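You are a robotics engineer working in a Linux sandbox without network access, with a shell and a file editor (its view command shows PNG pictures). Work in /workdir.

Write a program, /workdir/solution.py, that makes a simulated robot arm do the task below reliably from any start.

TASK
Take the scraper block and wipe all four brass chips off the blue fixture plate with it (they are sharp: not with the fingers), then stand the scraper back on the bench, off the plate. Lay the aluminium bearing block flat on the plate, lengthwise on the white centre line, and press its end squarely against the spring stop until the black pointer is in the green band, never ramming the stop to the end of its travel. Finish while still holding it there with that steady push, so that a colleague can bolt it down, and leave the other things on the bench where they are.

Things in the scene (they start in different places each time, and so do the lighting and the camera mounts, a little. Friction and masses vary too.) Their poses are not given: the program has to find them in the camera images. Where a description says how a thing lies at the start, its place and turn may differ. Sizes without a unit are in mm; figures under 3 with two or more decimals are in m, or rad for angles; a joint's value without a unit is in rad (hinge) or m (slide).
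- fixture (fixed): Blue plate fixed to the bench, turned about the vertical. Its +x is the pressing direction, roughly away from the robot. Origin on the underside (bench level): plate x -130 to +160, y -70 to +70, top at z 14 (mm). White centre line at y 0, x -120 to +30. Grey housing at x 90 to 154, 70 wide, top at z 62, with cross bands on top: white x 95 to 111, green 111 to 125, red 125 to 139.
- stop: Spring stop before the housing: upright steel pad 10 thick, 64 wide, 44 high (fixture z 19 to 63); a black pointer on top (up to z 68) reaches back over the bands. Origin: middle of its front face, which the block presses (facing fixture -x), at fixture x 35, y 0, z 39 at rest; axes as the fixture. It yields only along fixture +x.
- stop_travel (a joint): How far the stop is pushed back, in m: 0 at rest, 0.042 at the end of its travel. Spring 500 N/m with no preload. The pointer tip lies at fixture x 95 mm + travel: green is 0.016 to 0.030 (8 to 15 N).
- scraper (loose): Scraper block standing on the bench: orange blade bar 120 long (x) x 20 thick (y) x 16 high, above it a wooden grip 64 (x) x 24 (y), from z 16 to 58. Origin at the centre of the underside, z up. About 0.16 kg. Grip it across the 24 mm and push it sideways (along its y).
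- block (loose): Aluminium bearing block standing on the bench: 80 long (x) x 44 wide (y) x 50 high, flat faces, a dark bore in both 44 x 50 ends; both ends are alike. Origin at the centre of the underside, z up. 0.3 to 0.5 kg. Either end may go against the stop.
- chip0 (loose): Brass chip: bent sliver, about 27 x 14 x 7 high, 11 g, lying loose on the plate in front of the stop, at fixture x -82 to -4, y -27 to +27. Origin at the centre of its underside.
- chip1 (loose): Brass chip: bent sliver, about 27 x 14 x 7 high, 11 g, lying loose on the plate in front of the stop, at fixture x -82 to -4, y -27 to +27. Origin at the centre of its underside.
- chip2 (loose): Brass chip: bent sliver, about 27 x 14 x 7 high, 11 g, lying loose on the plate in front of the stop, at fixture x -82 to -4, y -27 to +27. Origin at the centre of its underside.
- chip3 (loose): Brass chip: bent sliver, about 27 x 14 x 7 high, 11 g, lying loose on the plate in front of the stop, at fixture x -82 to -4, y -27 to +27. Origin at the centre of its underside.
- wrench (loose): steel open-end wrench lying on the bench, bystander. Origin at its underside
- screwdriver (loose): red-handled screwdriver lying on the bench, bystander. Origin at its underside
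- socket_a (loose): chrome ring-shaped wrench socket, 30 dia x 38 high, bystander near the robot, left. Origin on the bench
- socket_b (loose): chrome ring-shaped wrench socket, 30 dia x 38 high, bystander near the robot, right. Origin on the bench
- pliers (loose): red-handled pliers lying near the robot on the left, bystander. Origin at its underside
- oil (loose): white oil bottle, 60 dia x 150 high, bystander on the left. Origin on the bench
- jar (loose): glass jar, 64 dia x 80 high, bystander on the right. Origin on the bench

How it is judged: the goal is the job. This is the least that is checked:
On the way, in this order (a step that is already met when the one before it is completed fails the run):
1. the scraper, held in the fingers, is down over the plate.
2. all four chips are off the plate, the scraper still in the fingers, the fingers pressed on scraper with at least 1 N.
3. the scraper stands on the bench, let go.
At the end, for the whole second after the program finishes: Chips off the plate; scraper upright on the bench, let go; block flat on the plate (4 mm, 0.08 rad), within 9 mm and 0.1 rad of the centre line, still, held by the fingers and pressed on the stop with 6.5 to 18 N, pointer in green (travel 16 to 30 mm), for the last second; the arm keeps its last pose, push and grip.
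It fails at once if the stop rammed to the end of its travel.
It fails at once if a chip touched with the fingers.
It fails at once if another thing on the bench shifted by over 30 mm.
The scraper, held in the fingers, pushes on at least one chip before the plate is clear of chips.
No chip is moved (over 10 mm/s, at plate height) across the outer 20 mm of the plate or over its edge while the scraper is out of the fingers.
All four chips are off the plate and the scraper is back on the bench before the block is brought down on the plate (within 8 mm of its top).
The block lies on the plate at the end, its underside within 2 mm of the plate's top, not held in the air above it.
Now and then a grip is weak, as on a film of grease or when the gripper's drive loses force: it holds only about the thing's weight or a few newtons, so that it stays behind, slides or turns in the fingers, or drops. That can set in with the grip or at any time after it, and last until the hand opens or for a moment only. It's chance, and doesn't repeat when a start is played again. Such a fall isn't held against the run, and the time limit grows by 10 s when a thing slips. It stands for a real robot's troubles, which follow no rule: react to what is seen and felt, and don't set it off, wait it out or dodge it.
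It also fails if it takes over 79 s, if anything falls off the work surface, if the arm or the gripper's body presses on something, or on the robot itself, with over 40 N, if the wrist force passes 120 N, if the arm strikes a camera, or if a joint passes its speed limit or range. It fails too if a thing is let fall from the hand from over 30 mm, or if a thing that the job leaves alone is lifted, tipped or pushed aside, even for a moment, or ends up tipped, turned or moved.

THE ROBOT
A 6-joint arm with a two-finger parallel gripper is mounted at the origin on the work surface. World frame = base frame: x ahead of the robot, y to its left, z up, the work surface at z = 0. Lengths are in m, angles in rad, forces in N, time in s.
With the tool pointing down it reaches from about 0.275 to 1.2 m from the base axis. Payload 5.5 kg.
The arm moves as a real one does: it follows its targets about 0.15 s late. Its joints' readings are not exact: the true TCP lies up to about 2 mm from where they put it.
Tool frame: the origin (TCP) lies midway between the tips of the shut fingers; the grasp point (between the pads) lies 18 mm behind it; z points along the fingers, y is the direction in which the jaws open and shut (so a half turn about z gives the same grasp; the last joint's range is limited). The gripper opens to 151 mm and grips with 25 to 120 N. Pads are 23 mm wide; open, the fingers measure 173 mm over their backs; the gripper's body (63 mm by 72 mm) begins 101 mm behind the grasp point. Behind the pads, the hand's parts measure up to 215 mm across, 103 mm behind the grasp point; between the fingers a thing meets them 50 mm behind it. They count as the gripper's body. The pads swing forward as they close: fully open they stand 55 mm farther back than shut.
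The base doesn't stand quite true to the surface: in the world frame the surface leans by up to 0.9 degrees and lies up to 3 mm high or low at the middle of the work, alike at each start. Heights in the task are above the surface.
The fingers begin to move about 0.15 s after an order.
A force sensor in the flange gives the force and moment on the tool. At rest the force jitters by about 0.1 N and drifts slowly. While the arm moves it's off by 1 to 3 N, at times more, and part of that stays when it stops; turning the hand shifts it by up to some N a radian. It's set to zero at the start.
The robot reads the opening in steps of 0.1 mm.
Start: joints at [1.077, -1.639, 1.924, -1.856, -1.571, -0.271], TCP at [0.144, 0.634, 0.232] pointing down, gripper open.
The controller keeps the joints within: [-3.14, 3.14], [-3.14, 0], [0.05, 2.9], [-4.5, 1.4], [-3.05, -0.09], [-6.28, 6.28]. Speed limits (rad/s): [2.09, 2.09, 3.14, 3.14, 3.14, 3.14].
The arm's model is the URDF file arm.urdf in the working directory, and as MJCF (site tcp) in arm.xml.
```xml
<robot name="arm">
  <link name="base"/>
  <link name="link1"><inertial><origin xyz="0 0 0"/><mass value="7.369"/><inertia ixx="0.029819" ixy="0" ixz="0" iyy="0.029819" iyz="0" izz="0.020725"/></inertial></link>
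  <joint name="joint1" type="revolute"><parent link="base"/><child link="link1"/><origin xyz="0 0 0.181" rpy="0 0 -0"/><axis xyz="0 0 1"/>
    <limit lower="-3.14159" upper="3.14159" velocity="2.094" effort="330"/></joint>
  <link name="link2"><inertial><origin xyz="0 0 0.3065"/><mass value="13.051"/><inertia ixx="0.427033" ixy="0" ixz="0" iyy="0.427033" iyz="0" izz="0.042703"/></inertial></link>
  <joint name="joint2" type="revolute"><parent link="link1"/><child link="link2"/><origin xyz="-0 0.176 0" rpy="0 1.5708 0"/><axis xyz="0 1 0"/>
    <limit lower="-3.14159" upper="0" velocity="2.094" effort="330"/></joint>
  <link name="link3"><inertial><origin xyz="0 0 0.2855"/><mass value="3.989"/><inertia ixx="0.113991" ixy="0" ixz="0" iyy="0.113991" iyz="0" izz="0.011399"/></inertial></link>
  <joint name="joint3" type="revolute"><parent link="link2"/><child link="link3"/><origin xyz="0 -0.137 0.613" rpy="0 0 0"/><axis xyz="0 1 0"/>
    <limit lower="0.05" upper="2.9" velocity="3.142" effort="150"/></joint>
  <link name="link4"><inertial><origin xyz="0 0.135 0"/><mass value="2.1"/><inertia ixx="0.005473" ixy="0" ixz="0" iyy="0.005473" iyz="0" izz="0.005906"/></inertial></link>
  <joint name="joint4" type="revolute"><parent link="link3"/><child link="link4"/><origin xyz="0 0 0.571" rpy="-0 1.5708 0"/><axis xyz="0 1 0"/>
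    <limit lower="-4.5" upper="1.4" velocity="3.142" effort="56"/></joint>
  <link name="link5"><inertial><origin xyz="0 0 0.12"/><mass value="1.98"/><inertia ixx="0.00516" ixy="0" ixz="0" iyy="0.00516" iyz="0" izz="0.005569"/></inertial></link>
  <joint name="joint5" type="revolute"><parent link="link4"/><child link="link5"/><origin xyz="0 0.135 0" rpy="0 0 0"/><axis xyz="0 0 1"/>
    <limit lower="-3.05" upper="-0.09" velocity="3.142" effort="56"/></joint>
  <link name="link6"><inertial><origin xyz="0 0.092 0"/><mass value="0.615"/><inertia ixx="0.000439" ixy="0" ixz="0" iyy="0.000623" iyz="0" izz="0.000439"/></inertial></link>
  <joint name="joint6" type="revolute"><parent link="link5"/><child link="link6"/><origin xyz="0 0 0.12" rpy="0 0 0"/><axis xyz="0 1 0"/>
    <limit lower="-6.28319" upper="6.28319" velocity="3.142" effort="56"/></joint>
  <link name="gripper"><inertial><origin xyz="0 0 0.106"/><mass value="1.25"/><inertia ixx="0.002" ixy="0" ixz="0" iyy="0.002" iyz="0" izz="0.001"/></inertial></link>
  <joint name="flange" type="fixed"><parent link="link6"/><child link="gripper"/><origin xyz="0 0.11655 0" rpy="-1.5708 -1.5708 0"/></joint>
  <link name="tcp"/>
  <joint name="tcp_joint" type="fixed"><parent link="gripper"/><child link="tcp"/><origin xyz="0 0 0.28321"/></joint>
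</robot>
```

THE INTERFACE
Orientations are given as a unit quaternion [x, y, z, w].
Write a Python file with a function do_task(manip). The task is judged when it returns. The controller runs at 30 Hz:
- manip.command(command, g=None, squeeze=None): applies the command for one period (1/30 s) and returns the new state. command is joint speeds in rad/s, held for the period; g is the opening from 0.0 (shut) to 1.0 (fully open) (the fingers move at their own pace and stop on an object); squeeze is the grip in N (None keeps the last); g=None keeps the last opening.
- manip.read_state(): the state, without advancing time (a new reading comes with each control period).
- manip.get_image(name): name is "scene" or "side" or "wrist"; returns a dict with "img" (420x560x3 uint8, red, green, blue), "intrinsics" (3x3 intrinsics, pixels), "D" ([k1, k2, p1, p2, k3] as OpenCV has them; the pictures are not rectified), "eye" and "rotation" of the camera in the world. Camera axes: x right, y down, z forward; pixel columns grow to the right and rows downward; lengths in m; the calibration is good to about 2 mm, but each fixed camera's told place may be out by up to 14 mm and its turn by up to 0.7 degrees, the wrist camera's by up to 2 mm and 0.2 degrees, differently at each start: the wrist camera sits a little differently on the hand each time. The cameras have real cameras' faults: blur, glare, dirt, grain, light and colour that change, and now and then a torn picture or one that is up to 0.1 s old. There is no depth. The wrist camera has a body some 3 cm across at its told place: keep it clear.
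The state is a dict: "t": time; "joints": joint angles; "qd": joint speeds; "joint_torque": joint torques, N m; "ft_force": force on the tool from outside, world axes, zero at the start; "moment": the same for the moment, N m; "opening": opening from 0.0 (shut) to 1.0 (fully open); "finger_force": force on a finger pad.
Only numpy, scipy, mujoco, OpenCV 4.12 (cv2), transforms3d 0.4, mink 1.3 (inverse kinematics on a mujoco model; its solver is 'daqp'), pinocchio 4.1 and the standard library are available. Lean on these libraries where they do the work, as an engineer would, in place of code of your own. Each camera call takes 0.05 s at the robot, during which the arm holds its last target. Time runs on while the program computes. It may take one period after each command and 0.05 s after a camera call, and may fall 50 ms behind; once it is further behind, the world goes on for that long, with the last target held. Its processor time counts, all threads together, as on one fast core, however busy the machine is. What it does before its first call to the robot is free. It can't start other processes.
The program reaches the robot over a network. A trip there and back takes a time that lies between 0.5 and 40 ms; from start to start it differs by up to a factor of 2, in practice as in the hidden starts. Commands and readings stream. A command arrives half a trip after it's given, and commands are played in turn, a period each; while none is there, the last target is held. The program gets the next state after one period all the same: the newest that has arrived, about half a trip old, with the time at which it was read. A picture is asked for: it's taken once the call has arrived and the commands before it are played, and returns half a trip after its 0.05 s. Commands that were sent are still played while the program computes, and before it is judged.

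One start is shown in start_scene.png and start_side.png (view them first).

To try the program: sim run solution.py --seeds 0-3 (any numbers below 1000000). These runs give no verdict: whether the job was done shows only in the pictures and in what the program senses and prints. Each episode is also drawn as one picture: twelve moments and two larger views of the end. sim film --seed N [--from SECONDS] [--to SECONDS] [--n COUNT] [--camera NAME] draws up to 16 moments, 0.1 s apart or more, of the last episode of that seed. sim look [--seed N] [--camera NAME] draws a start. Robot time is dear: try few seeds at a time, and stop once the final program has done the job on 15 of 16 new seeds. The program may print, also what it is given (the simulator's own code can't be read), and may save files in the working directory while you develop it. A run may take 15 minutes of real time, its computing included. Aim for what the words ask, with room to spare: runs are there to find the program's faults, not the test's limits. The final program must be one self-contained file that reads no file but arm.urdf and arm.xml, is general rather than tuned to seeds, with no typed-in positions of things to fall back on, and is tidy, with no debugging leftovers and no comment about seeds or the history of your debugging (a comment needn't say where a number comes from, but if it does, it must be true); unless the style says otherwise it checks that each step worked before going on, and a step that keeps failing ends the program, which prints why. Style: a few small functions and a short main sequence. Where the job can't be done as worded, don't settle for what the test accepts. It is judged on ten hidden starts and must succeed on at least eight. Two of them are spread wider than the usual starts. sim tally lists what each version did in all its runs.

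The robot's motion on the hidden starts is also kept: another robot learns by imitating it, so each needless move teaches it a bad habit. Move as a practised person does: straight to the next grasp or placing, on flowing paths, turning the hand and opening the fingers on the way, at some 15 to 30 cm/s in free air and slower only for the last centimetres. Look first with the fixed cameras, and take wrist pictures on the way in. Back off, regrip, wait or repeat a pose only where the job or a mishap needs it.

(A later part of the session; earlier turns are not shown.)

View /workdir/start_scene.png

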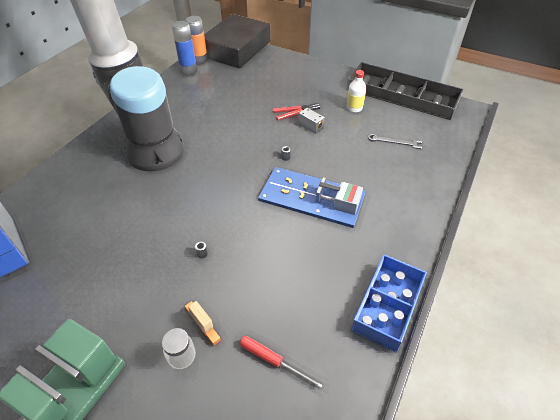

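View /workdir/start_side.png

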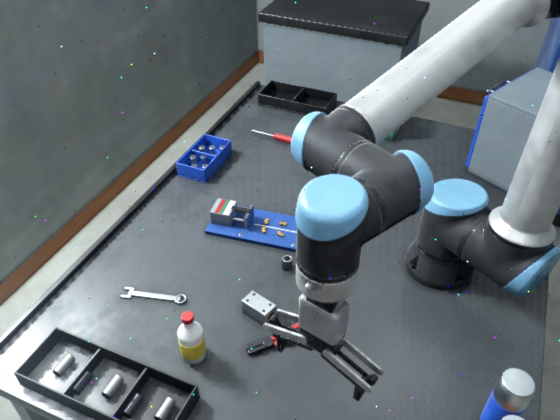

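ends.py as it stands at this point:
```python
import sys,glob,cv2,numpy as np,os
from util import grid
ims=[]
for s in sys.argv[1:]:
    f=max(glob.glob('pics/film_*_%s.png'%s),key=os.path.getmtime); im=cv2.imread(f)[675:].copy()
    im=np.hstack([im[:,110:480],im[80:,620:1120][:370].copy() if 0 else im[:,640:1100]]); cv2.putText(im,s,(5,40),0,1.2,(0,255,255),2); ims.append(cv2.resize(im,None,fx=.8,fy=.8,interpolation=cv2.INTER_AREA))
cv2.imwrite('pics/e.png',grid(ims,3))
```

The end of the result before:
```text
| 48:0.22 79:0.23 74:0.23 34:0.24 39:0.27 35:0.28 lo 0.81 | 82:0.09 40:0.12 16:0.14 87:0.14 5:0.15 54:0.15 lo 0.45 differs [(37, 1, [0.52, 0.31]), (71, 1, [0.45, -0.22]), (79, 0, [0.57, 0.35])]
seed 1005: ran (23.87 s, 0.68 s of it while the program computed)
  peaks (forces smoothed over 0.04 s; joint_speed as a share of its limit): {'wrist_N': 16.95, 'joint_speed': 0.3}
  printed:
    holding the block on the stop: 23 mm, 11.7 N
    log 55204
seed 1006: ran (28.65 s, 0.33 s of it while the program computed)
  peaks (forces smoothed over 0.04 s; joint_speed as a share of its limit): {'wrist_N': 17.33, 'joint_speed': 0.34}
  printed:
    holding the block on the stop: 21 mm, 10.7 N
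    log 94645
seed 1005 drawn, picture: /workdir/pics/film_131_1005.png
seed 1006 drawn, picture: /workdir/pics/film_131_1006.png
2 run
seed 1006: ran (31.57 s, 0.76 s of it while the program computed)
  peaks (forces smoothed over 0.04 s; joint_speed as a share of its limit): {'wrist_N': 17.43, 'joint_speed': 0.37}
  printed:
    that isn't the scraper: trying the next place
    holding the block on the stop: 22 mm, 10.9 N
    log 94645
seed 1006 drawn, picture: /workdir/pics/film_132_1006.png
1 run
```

```bash
cd /workdir; python -m pyflakes solution.py 2>/dev/null; sim run solution.py --seeds 2000-2007 | grep -v -e drawn -e printed; python ends.py 2000 2001 2002 2003 2004 2005 2006 2007
```

View /workdir/pics/e.png

```text
seed 2000: ran (24.4 s, 0.37 s of it while the program computed)
  peaks (forces smoothed over 0.04 s; joint_speed as a share of its limit): {'wrist_N': 16.84, 'joint_speed': 0.29}
    holding the block on the stop: 21 mm, 10.7 N
seed 2001: ran (26.01 s, 0.4 s of it while the program computed)
  peaks (forces smoothed over 0.04 s; joint_speed as a share of its limit): {'wrist_N': 16.18, 'joint_speed': 0.38}
    holding the block on the stop: 22 mm, 11.0 N
seed 2002: ran (26.48 s, 0.45 s of it while the program computed)
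  peaks (forces smoothed over 0.04 s; joint_speed as a share of its limit): {'wrist_N': 17.49, 'joint_speed': 0.34}
    holding the block on the stop: 21 mm, 10.4 N
seed 2003: ran (22.77 s, 0.23 s of it while the program computed)
  peaks (forces smoothed over 0.04 s; joint_speed as a share of its limit): {'wrist_N': 15.0, 'joint_speed': 0.44}
    holding the block on the stop: 22 mm, 11.1 N
seed 2004: ran (28.35 s, 0.51 s of it while the program computed)
  peaks (forces smoothed over 0.04 s; joint_speed as a share of its limit): {'wrist_N': 16.87, 'joint_speed': 0.35}
    holding the block on the stop: 22 mm, 11.0 N
seed 2005: ran (23.84 s, 0.47 s of it while the program computed)
  peaks (forces smoothed over 0.04 s; joint_speed as a share of its limit): {'wrist_N': 14.79, 'joint_speed': 0.29}
    holding the block on the stop: 21 mm, 10.3 N
seed 2006: ran (25.34 s, 0.32 s of it while the program computed)
  peaks (forces smoothed over 0.04 s; joint_speed as a share of its limit): {'wrist_N': 17.34, 'joint_speed': 0.26}
    holding the block on the stop: 21 mm, 10.7 N
seed 2007: ran (23.02 s, 0.25 s of it while the program computed)
  peaks (forces smoothed over 0.04 s; joint_speed as a share of its limit): {'wrist_N': 16.83, 'joint_speed': 0.39}
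    holding the block on the stop: 21 mm, 10.7 N
8 run
```

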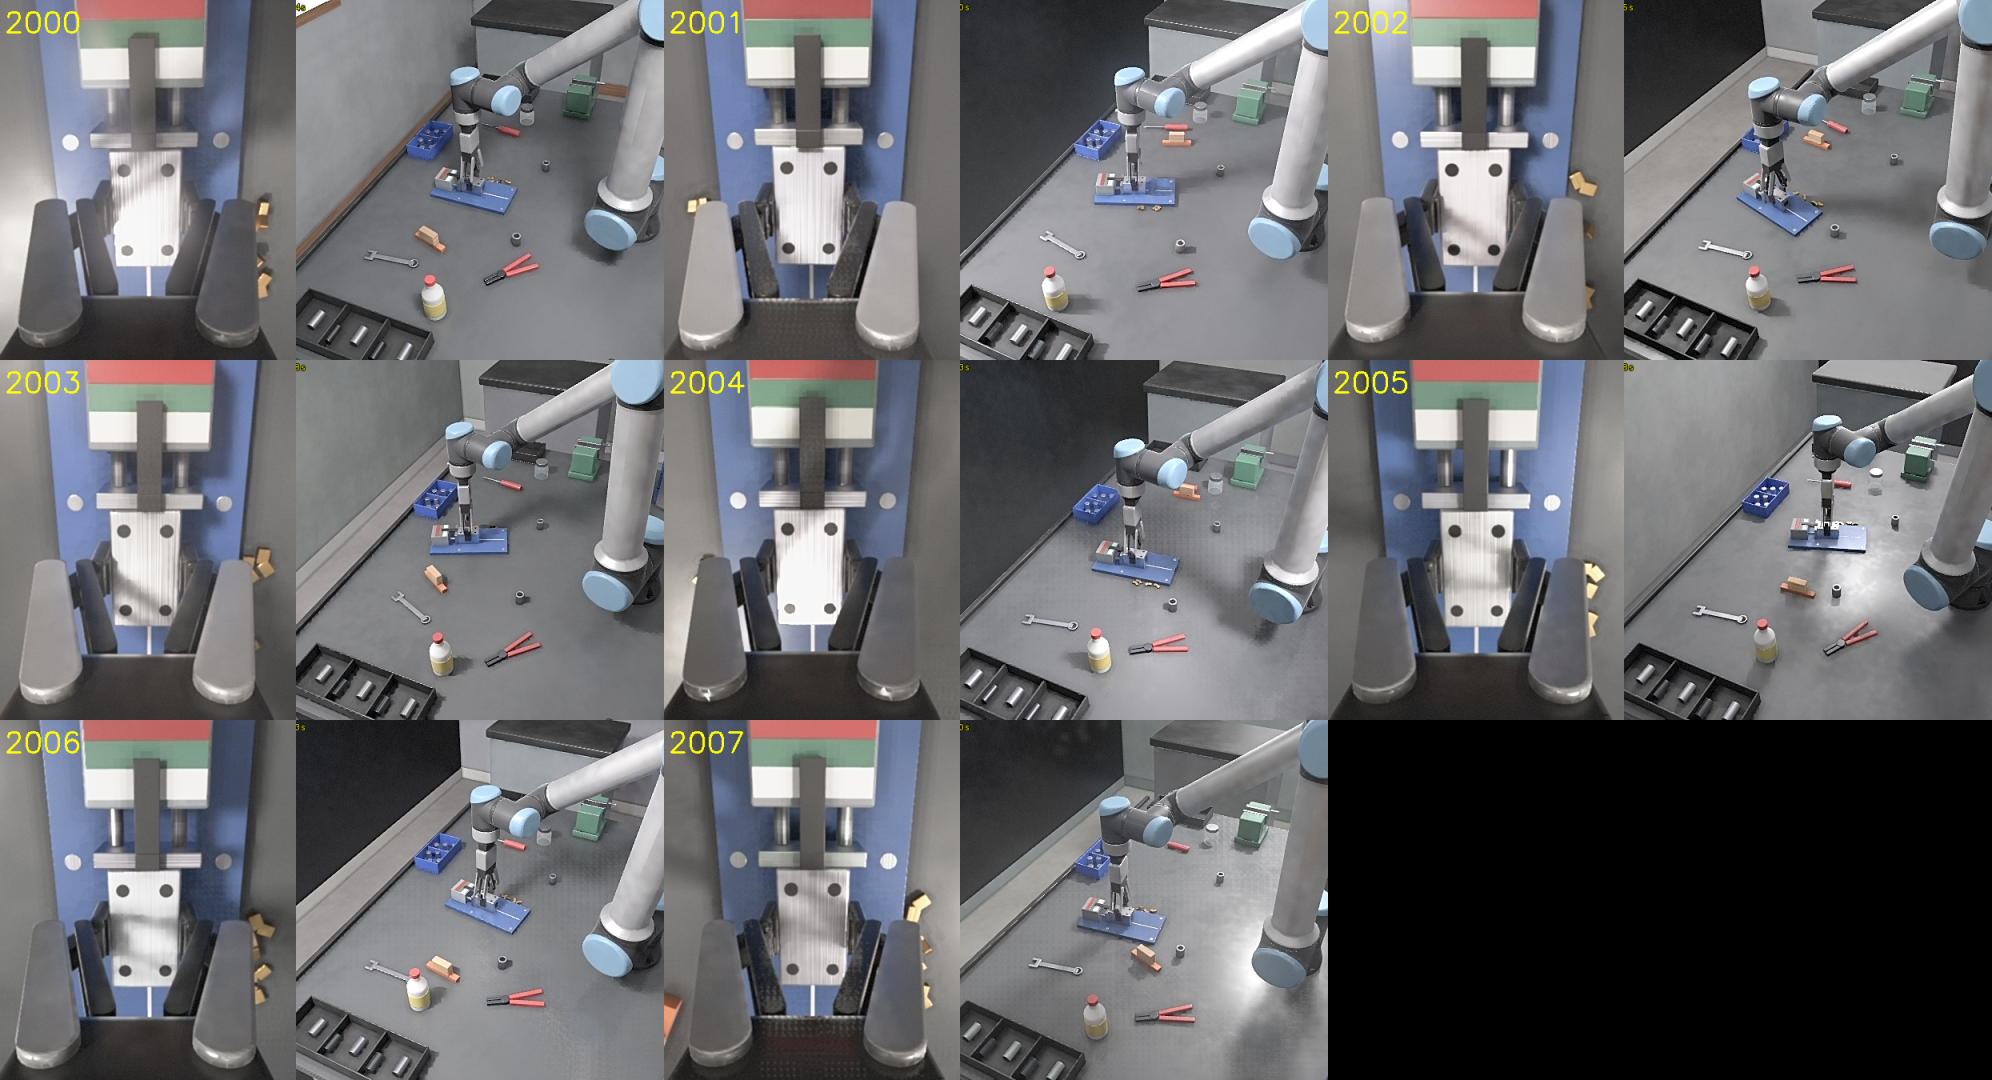

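```bash
cd /workdir; for s in 2003 2005 2007; do sim film --seed $s --from 8.3 --to 11.3 --n 8 --camera wrist; done; python - <<'E'
import glob,cv2,numpy as np,os
ims=[cv2.imread(max(glob.glob('pics/part_*_%d.png'%s),key=os.path.getmtime)) for s in(2003,2005,2007)]
cv2.imwrite('pics/t.png',cv2.resize(np.vstack(ims),None,fx=1.5,fy=1.5,interpolation=cv2.INTER_CUBIC))
E
```

View /workdir/pics/t.png

```text
picture: /workdir/pics/part_4_2003.png
picture: /workdir/pics/part_5_2005.png
picture: /workdir/pics/part_6_2007.png
```

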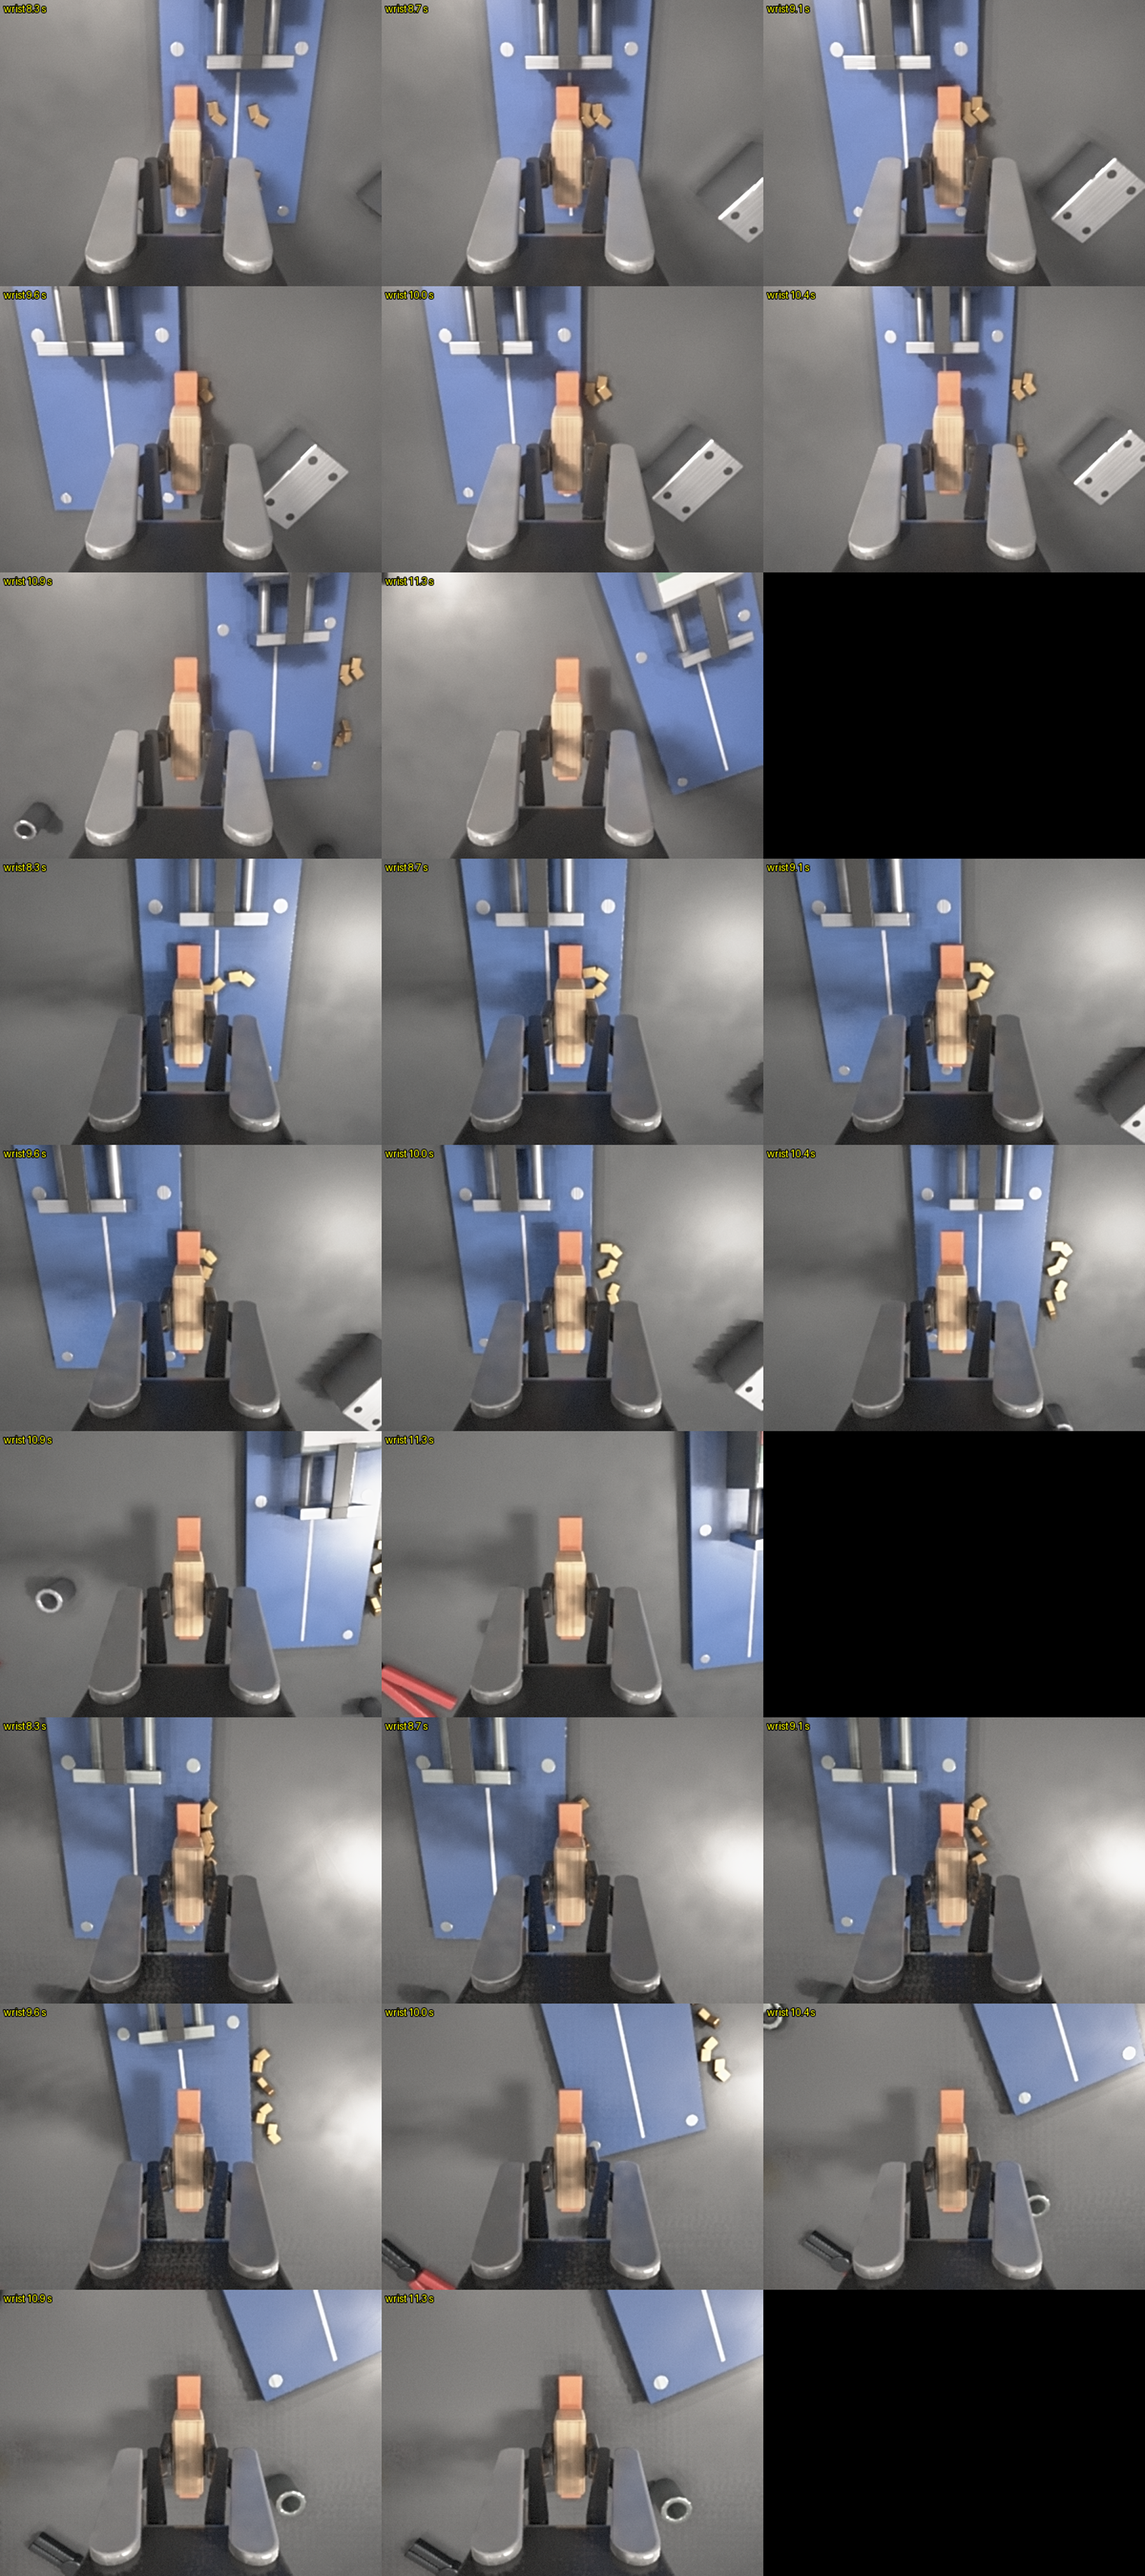

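```bash
cd /workdir; sim run solution.py --seeds 2008-2015 | grep -v -e drawn -e printed; python ends.py 2008 2009 2010 2011 2012 2013 2014 2015
```

View /workdir/pics/e.png

```text
seed 2008: ran (27.02 s, 0.35 s of it while the program computed)
  peaks (forces smoothed over 0.04 s; joint_speed as a share of its limit): {'wrist_N': 16.08, 'joint_speed': 0.34}
    holding the block on the stop: 22 mm, 10.8 N
seed 2009: ran (25.11 s, 0.33 s of it while the program computed)
  peaks (forces smoothed over 0.04 s; joint_speed as a share of its limit): {'wrist_N': 15.62, 'joint_speed': 0.38}
    holding the block on the stop: 22 mm, 10.9 N
seed 2010: ran (23.26 s, 0.57 s of it while the program computed)
  peaks (forces smoothed over 0.04 s; joint_speed as a share of its limit): {'wrist_N': 17.96, 'joint_speed': 0.25}
    holding the block on the stop: 21 mm, 10.7 N
seed 2011: ran (28.24 s, 0.33 s of it while the program computed)
  peaks (forces smoothed over 0.04 s; joint_speed as a share of its limit): {'wrist_N': 17.17, 'joint_speed': 0.29}
    4.6 s: the grip on the scraper has gone weak
    holding the block on the stop: 22 mm, 11.0 N
seed 2012: ran (27.05 s, 0.47 s of it while the program computed)
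  peaks (forces smoothed over 0.04 s; joint_speed as a share of its limit): {'wrist_N': 18.21, 'joint_speed': 0.34}
    holding the block on the stop: 22 mm, 10.8 N
seed 2013: ran (25.29 s, 0.44 s of it while the program computed)
  peaks (forces smoothed over 0.04 s; joint_speed as a share of its limit): {'wrist_N': 16.97, 'joint_speed': 0.35}
    holding the block on the stop: 22 mm, 11.1 N
seed 2014: ran (23.42 s, 0.38 s of it while the program computed)
  peaks (forces smoothed over 0.04 s; joint_speed as a share of its limit): {'wrist_N': 17.41, 'joint_speed': 0.3}
    holding the block on the stop: 21 mm, 10.7 N
seed 2015: ran (24.37 s, 0.43 s of it while the program computed)
  peaks (forces smoothed over 0.04 s; joint_speed as a share of its limit): {'wrist_N': 15.55, 'joint_speed': 0.31}
    holding the block on the stop: 22 mm, 11.1 N
8 run
```

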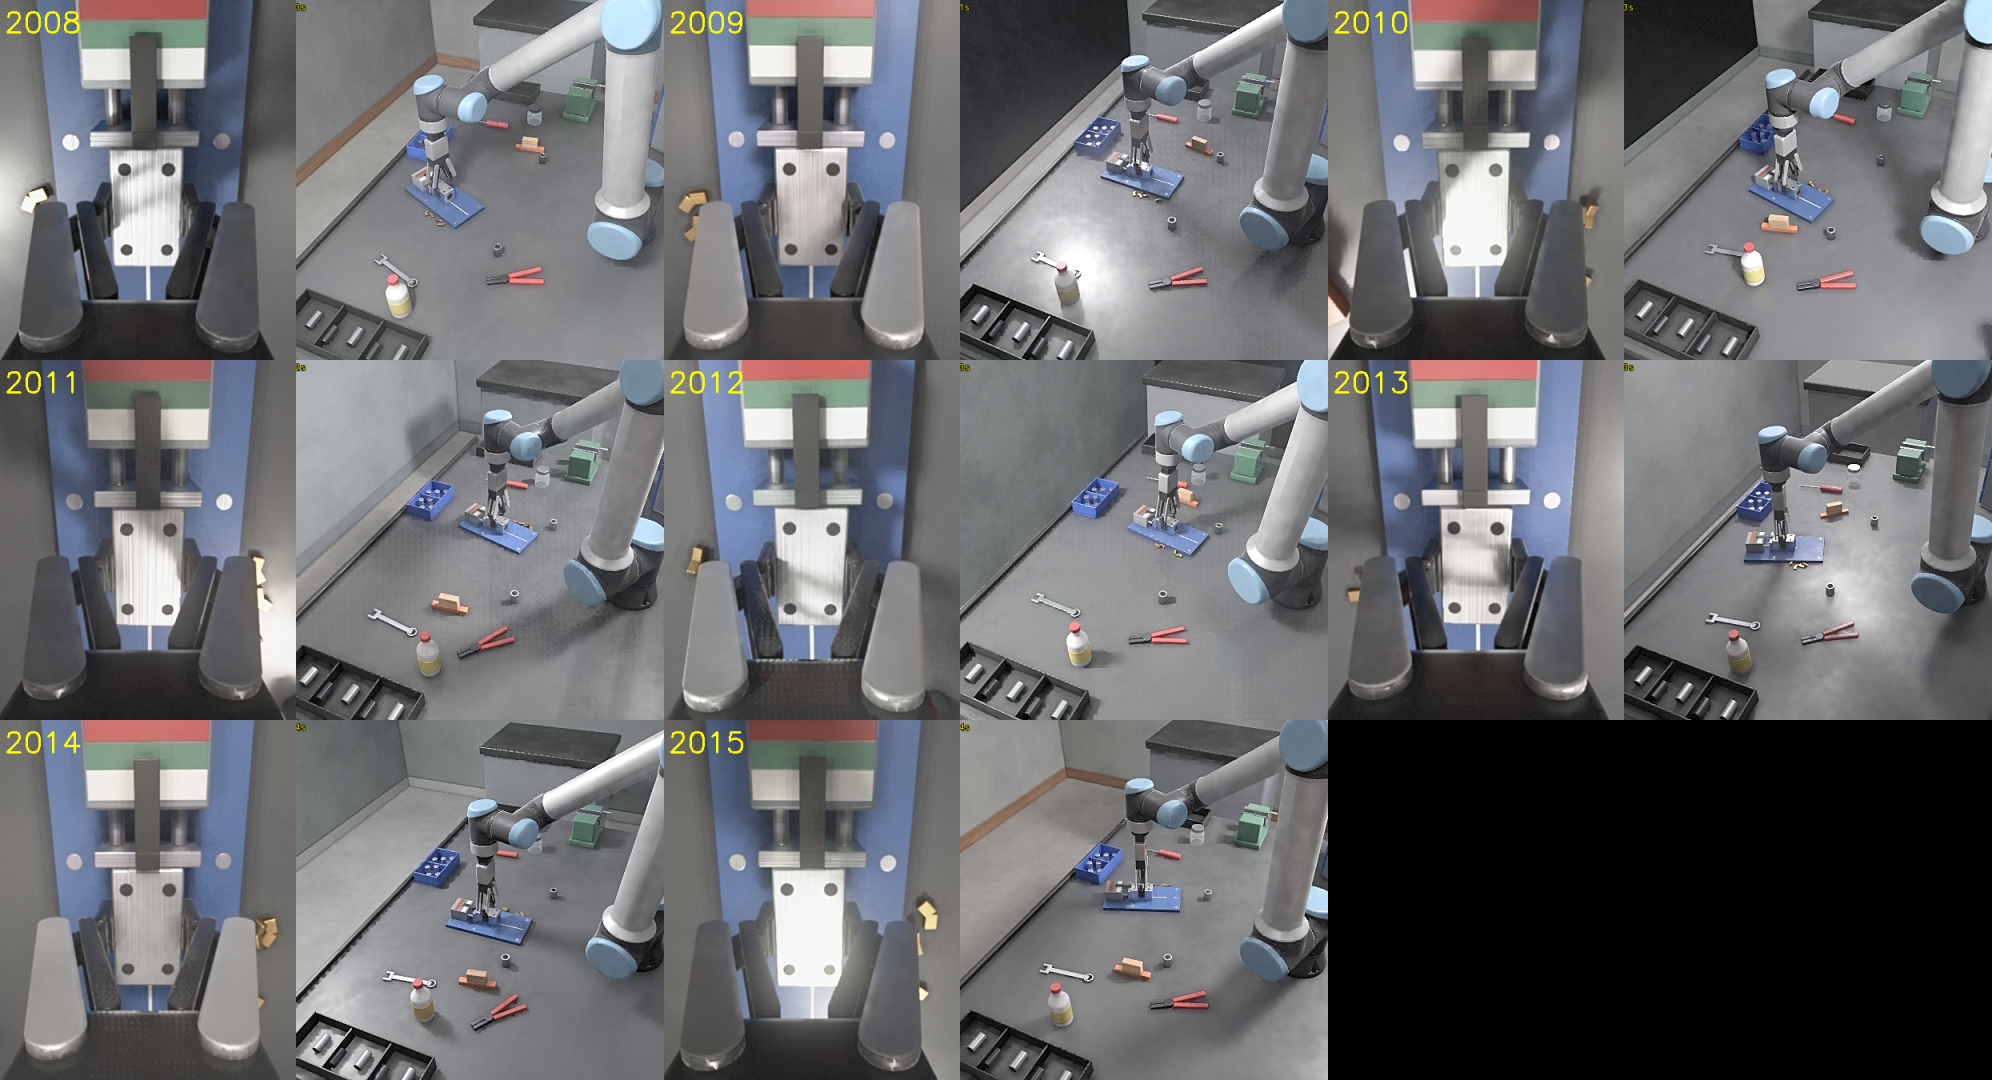

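```bash
cd /workdir; grep -n -i -E 'debug|seed|pickle|open\(' solution.py; grep -n 'print(' solution.py; wc -l solution.py; sim tally solution.py; sim tally | tail -30; mkdir -p devtools; mv $(ls *.py *.sh o.txt | grep -v '^solution.py$') devtools/; rm -rf data __pycache__; ls
```

```text
503:        print(f"that isn't the {thing.name}: trying the next place")
668:            print(f"{robot.state['t']:.1f} s: {why}")
720:                print("chips are left on the plate")
762:            print(f"holding the block on the stop: {1000 * travel:.0f} mm, {SPRING * travel:.1f} N")
780:        print("stopped:", why)
780 solution.py
versions 1-7: 101 runs
version 8, dev.py: 1 runs, on seeds 7; peak wrist force 17 N, highest fall 6 mm, largest shift of a thing to be left alone 0 mm
version 9, dev.py: 2 runs, on seeds 8-9; peak wrist force 19 N, highest fall 95 mm, largest shift of a thing to be left alone 3 mm
version 10, dev.py: 4 runs, on seeds 9-12; peak wrist force 39 N, highest fall 43 mm, largest shift of a thing to be left alone 0 mm
version 11, dev.py: 6 runs, on seeds 16-17,28-29,40-41; peak wrist force 19 N, highest fall 3 mm, largest shift of a thing to be left alone 0 mm
version 12, dev.py: 2 runs, on seeds 13-14; peak wrist force 18 N, highest fall 2 mm, largest shift of a thing to be left alone 0 mm
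version 13, dev.py: 2 runs, on seeds 0-1; peak wrist force 17 N, highest fall 3 mm, largest shift of a thing to be left alone 0 mm
version 14, dev.py: 1 runs, on seeds 15; peak wrist force 17 N, highest fall 2 mm, largest shift of a thing to be left alone 0 mm
version 15, solution.py: 8 runs, on seeds 1000-1007; peak wrist force 128 N, highest fall 8 mm, largest shift of a thing to be left alone 12 mm
version 16, dev.py: 2 runs, on seeds 1005-1006; peak wrist force 126 N, highest fall 8 mm, largest shift of a thing to be left alone 12 mm
version 17, dev.py: 2 runs, on seeds 1005-1006; peak wrist force 17 N, highest fall 3 mm, largest shift of a thing to be left alone 0 mm
version 18, dev.py: 1 runs, on seeds 1006; peak wrist force 17 N, highest fall 2 mm, largest shift of a thing to be left alone 0 mm
version 19, solution.py as it stands: 16 runs, on seeds 2000-2015; peak wrist force 18 N, highest fall 2 mm, largest shift of a thing to be left alone 0 mm
versions 1-7: 101 runs
version 8, dev.py: 1 runs, on seeds 7; peak wrist force 17 N, highest fall 6 mm, largest shift of a thing to be left alone 0 mm
version 9, dev.py: 2 runs, on seeds 8-9; peak wrist force 19 N, highest fall 95 mm, largest shift of a thing to be left alone 3 mm
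version 10, dev.py: 4 runs, on seeds 9-12; peak wrist force 39 N, highest fall 43 mm, largest shift of a thing to be left alone 0 mm
version 11, dev.py: 6 runs, on seeds 16-17,28-29,40-41; peak wrist force 19 N, highest fall 3 mm, largest shift of a thing to be left alone 0 mm
version 12, dev.py: 2 runs, on seeds 13-14; peak wrist force 18 N, highest fall 2 mm, largest shift of a thing to be left alone 0 mm
version 13, dev.py: 2 runs, on seeds 0-1; peak wrist force 17 N, highest fall 3 mm, largest shift of a thing to be left alone 0 mm
version 14, dev.py: 1 runs, on seeds 15; peak wrist force 17 N, highest fall 2 mm, largest shift of a thing to be left alone 0 mm
version 15, solution.py: 8 runs, on seeds 1000-1007; peak wrist force 128 N, highest fall 8 mm, largest shift of a thing to be left alone 12 mm
version 16, dev.py: 2 runs, on seeds 1005-1006; peak wrist force 126 N, highest fall 8 mm, largest shift of a thing to be left alone 12 mm
version 17, dev.py: 2 runs, on seeds 1005-1006; peak wrist force 17 N, highest fall 3 mm, largest shift of a thing to be left alone 0 mm
version 18, dev.py: 1 runs, on seeds 1006; peak wrist force 17 N, highest fall 2 mm, largest shift of a thing to be left alone 0 mm
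version 19, solution.py as it stands: 16 runs, on seeds 2000-2015; peak wrist force 18 N, highest fall 2 mm, largest shift of a thing to be left alone 0 mm
arm.urdf
arm.xml
devtools
pics
solution.py
start_scene.png
start_side.png
```

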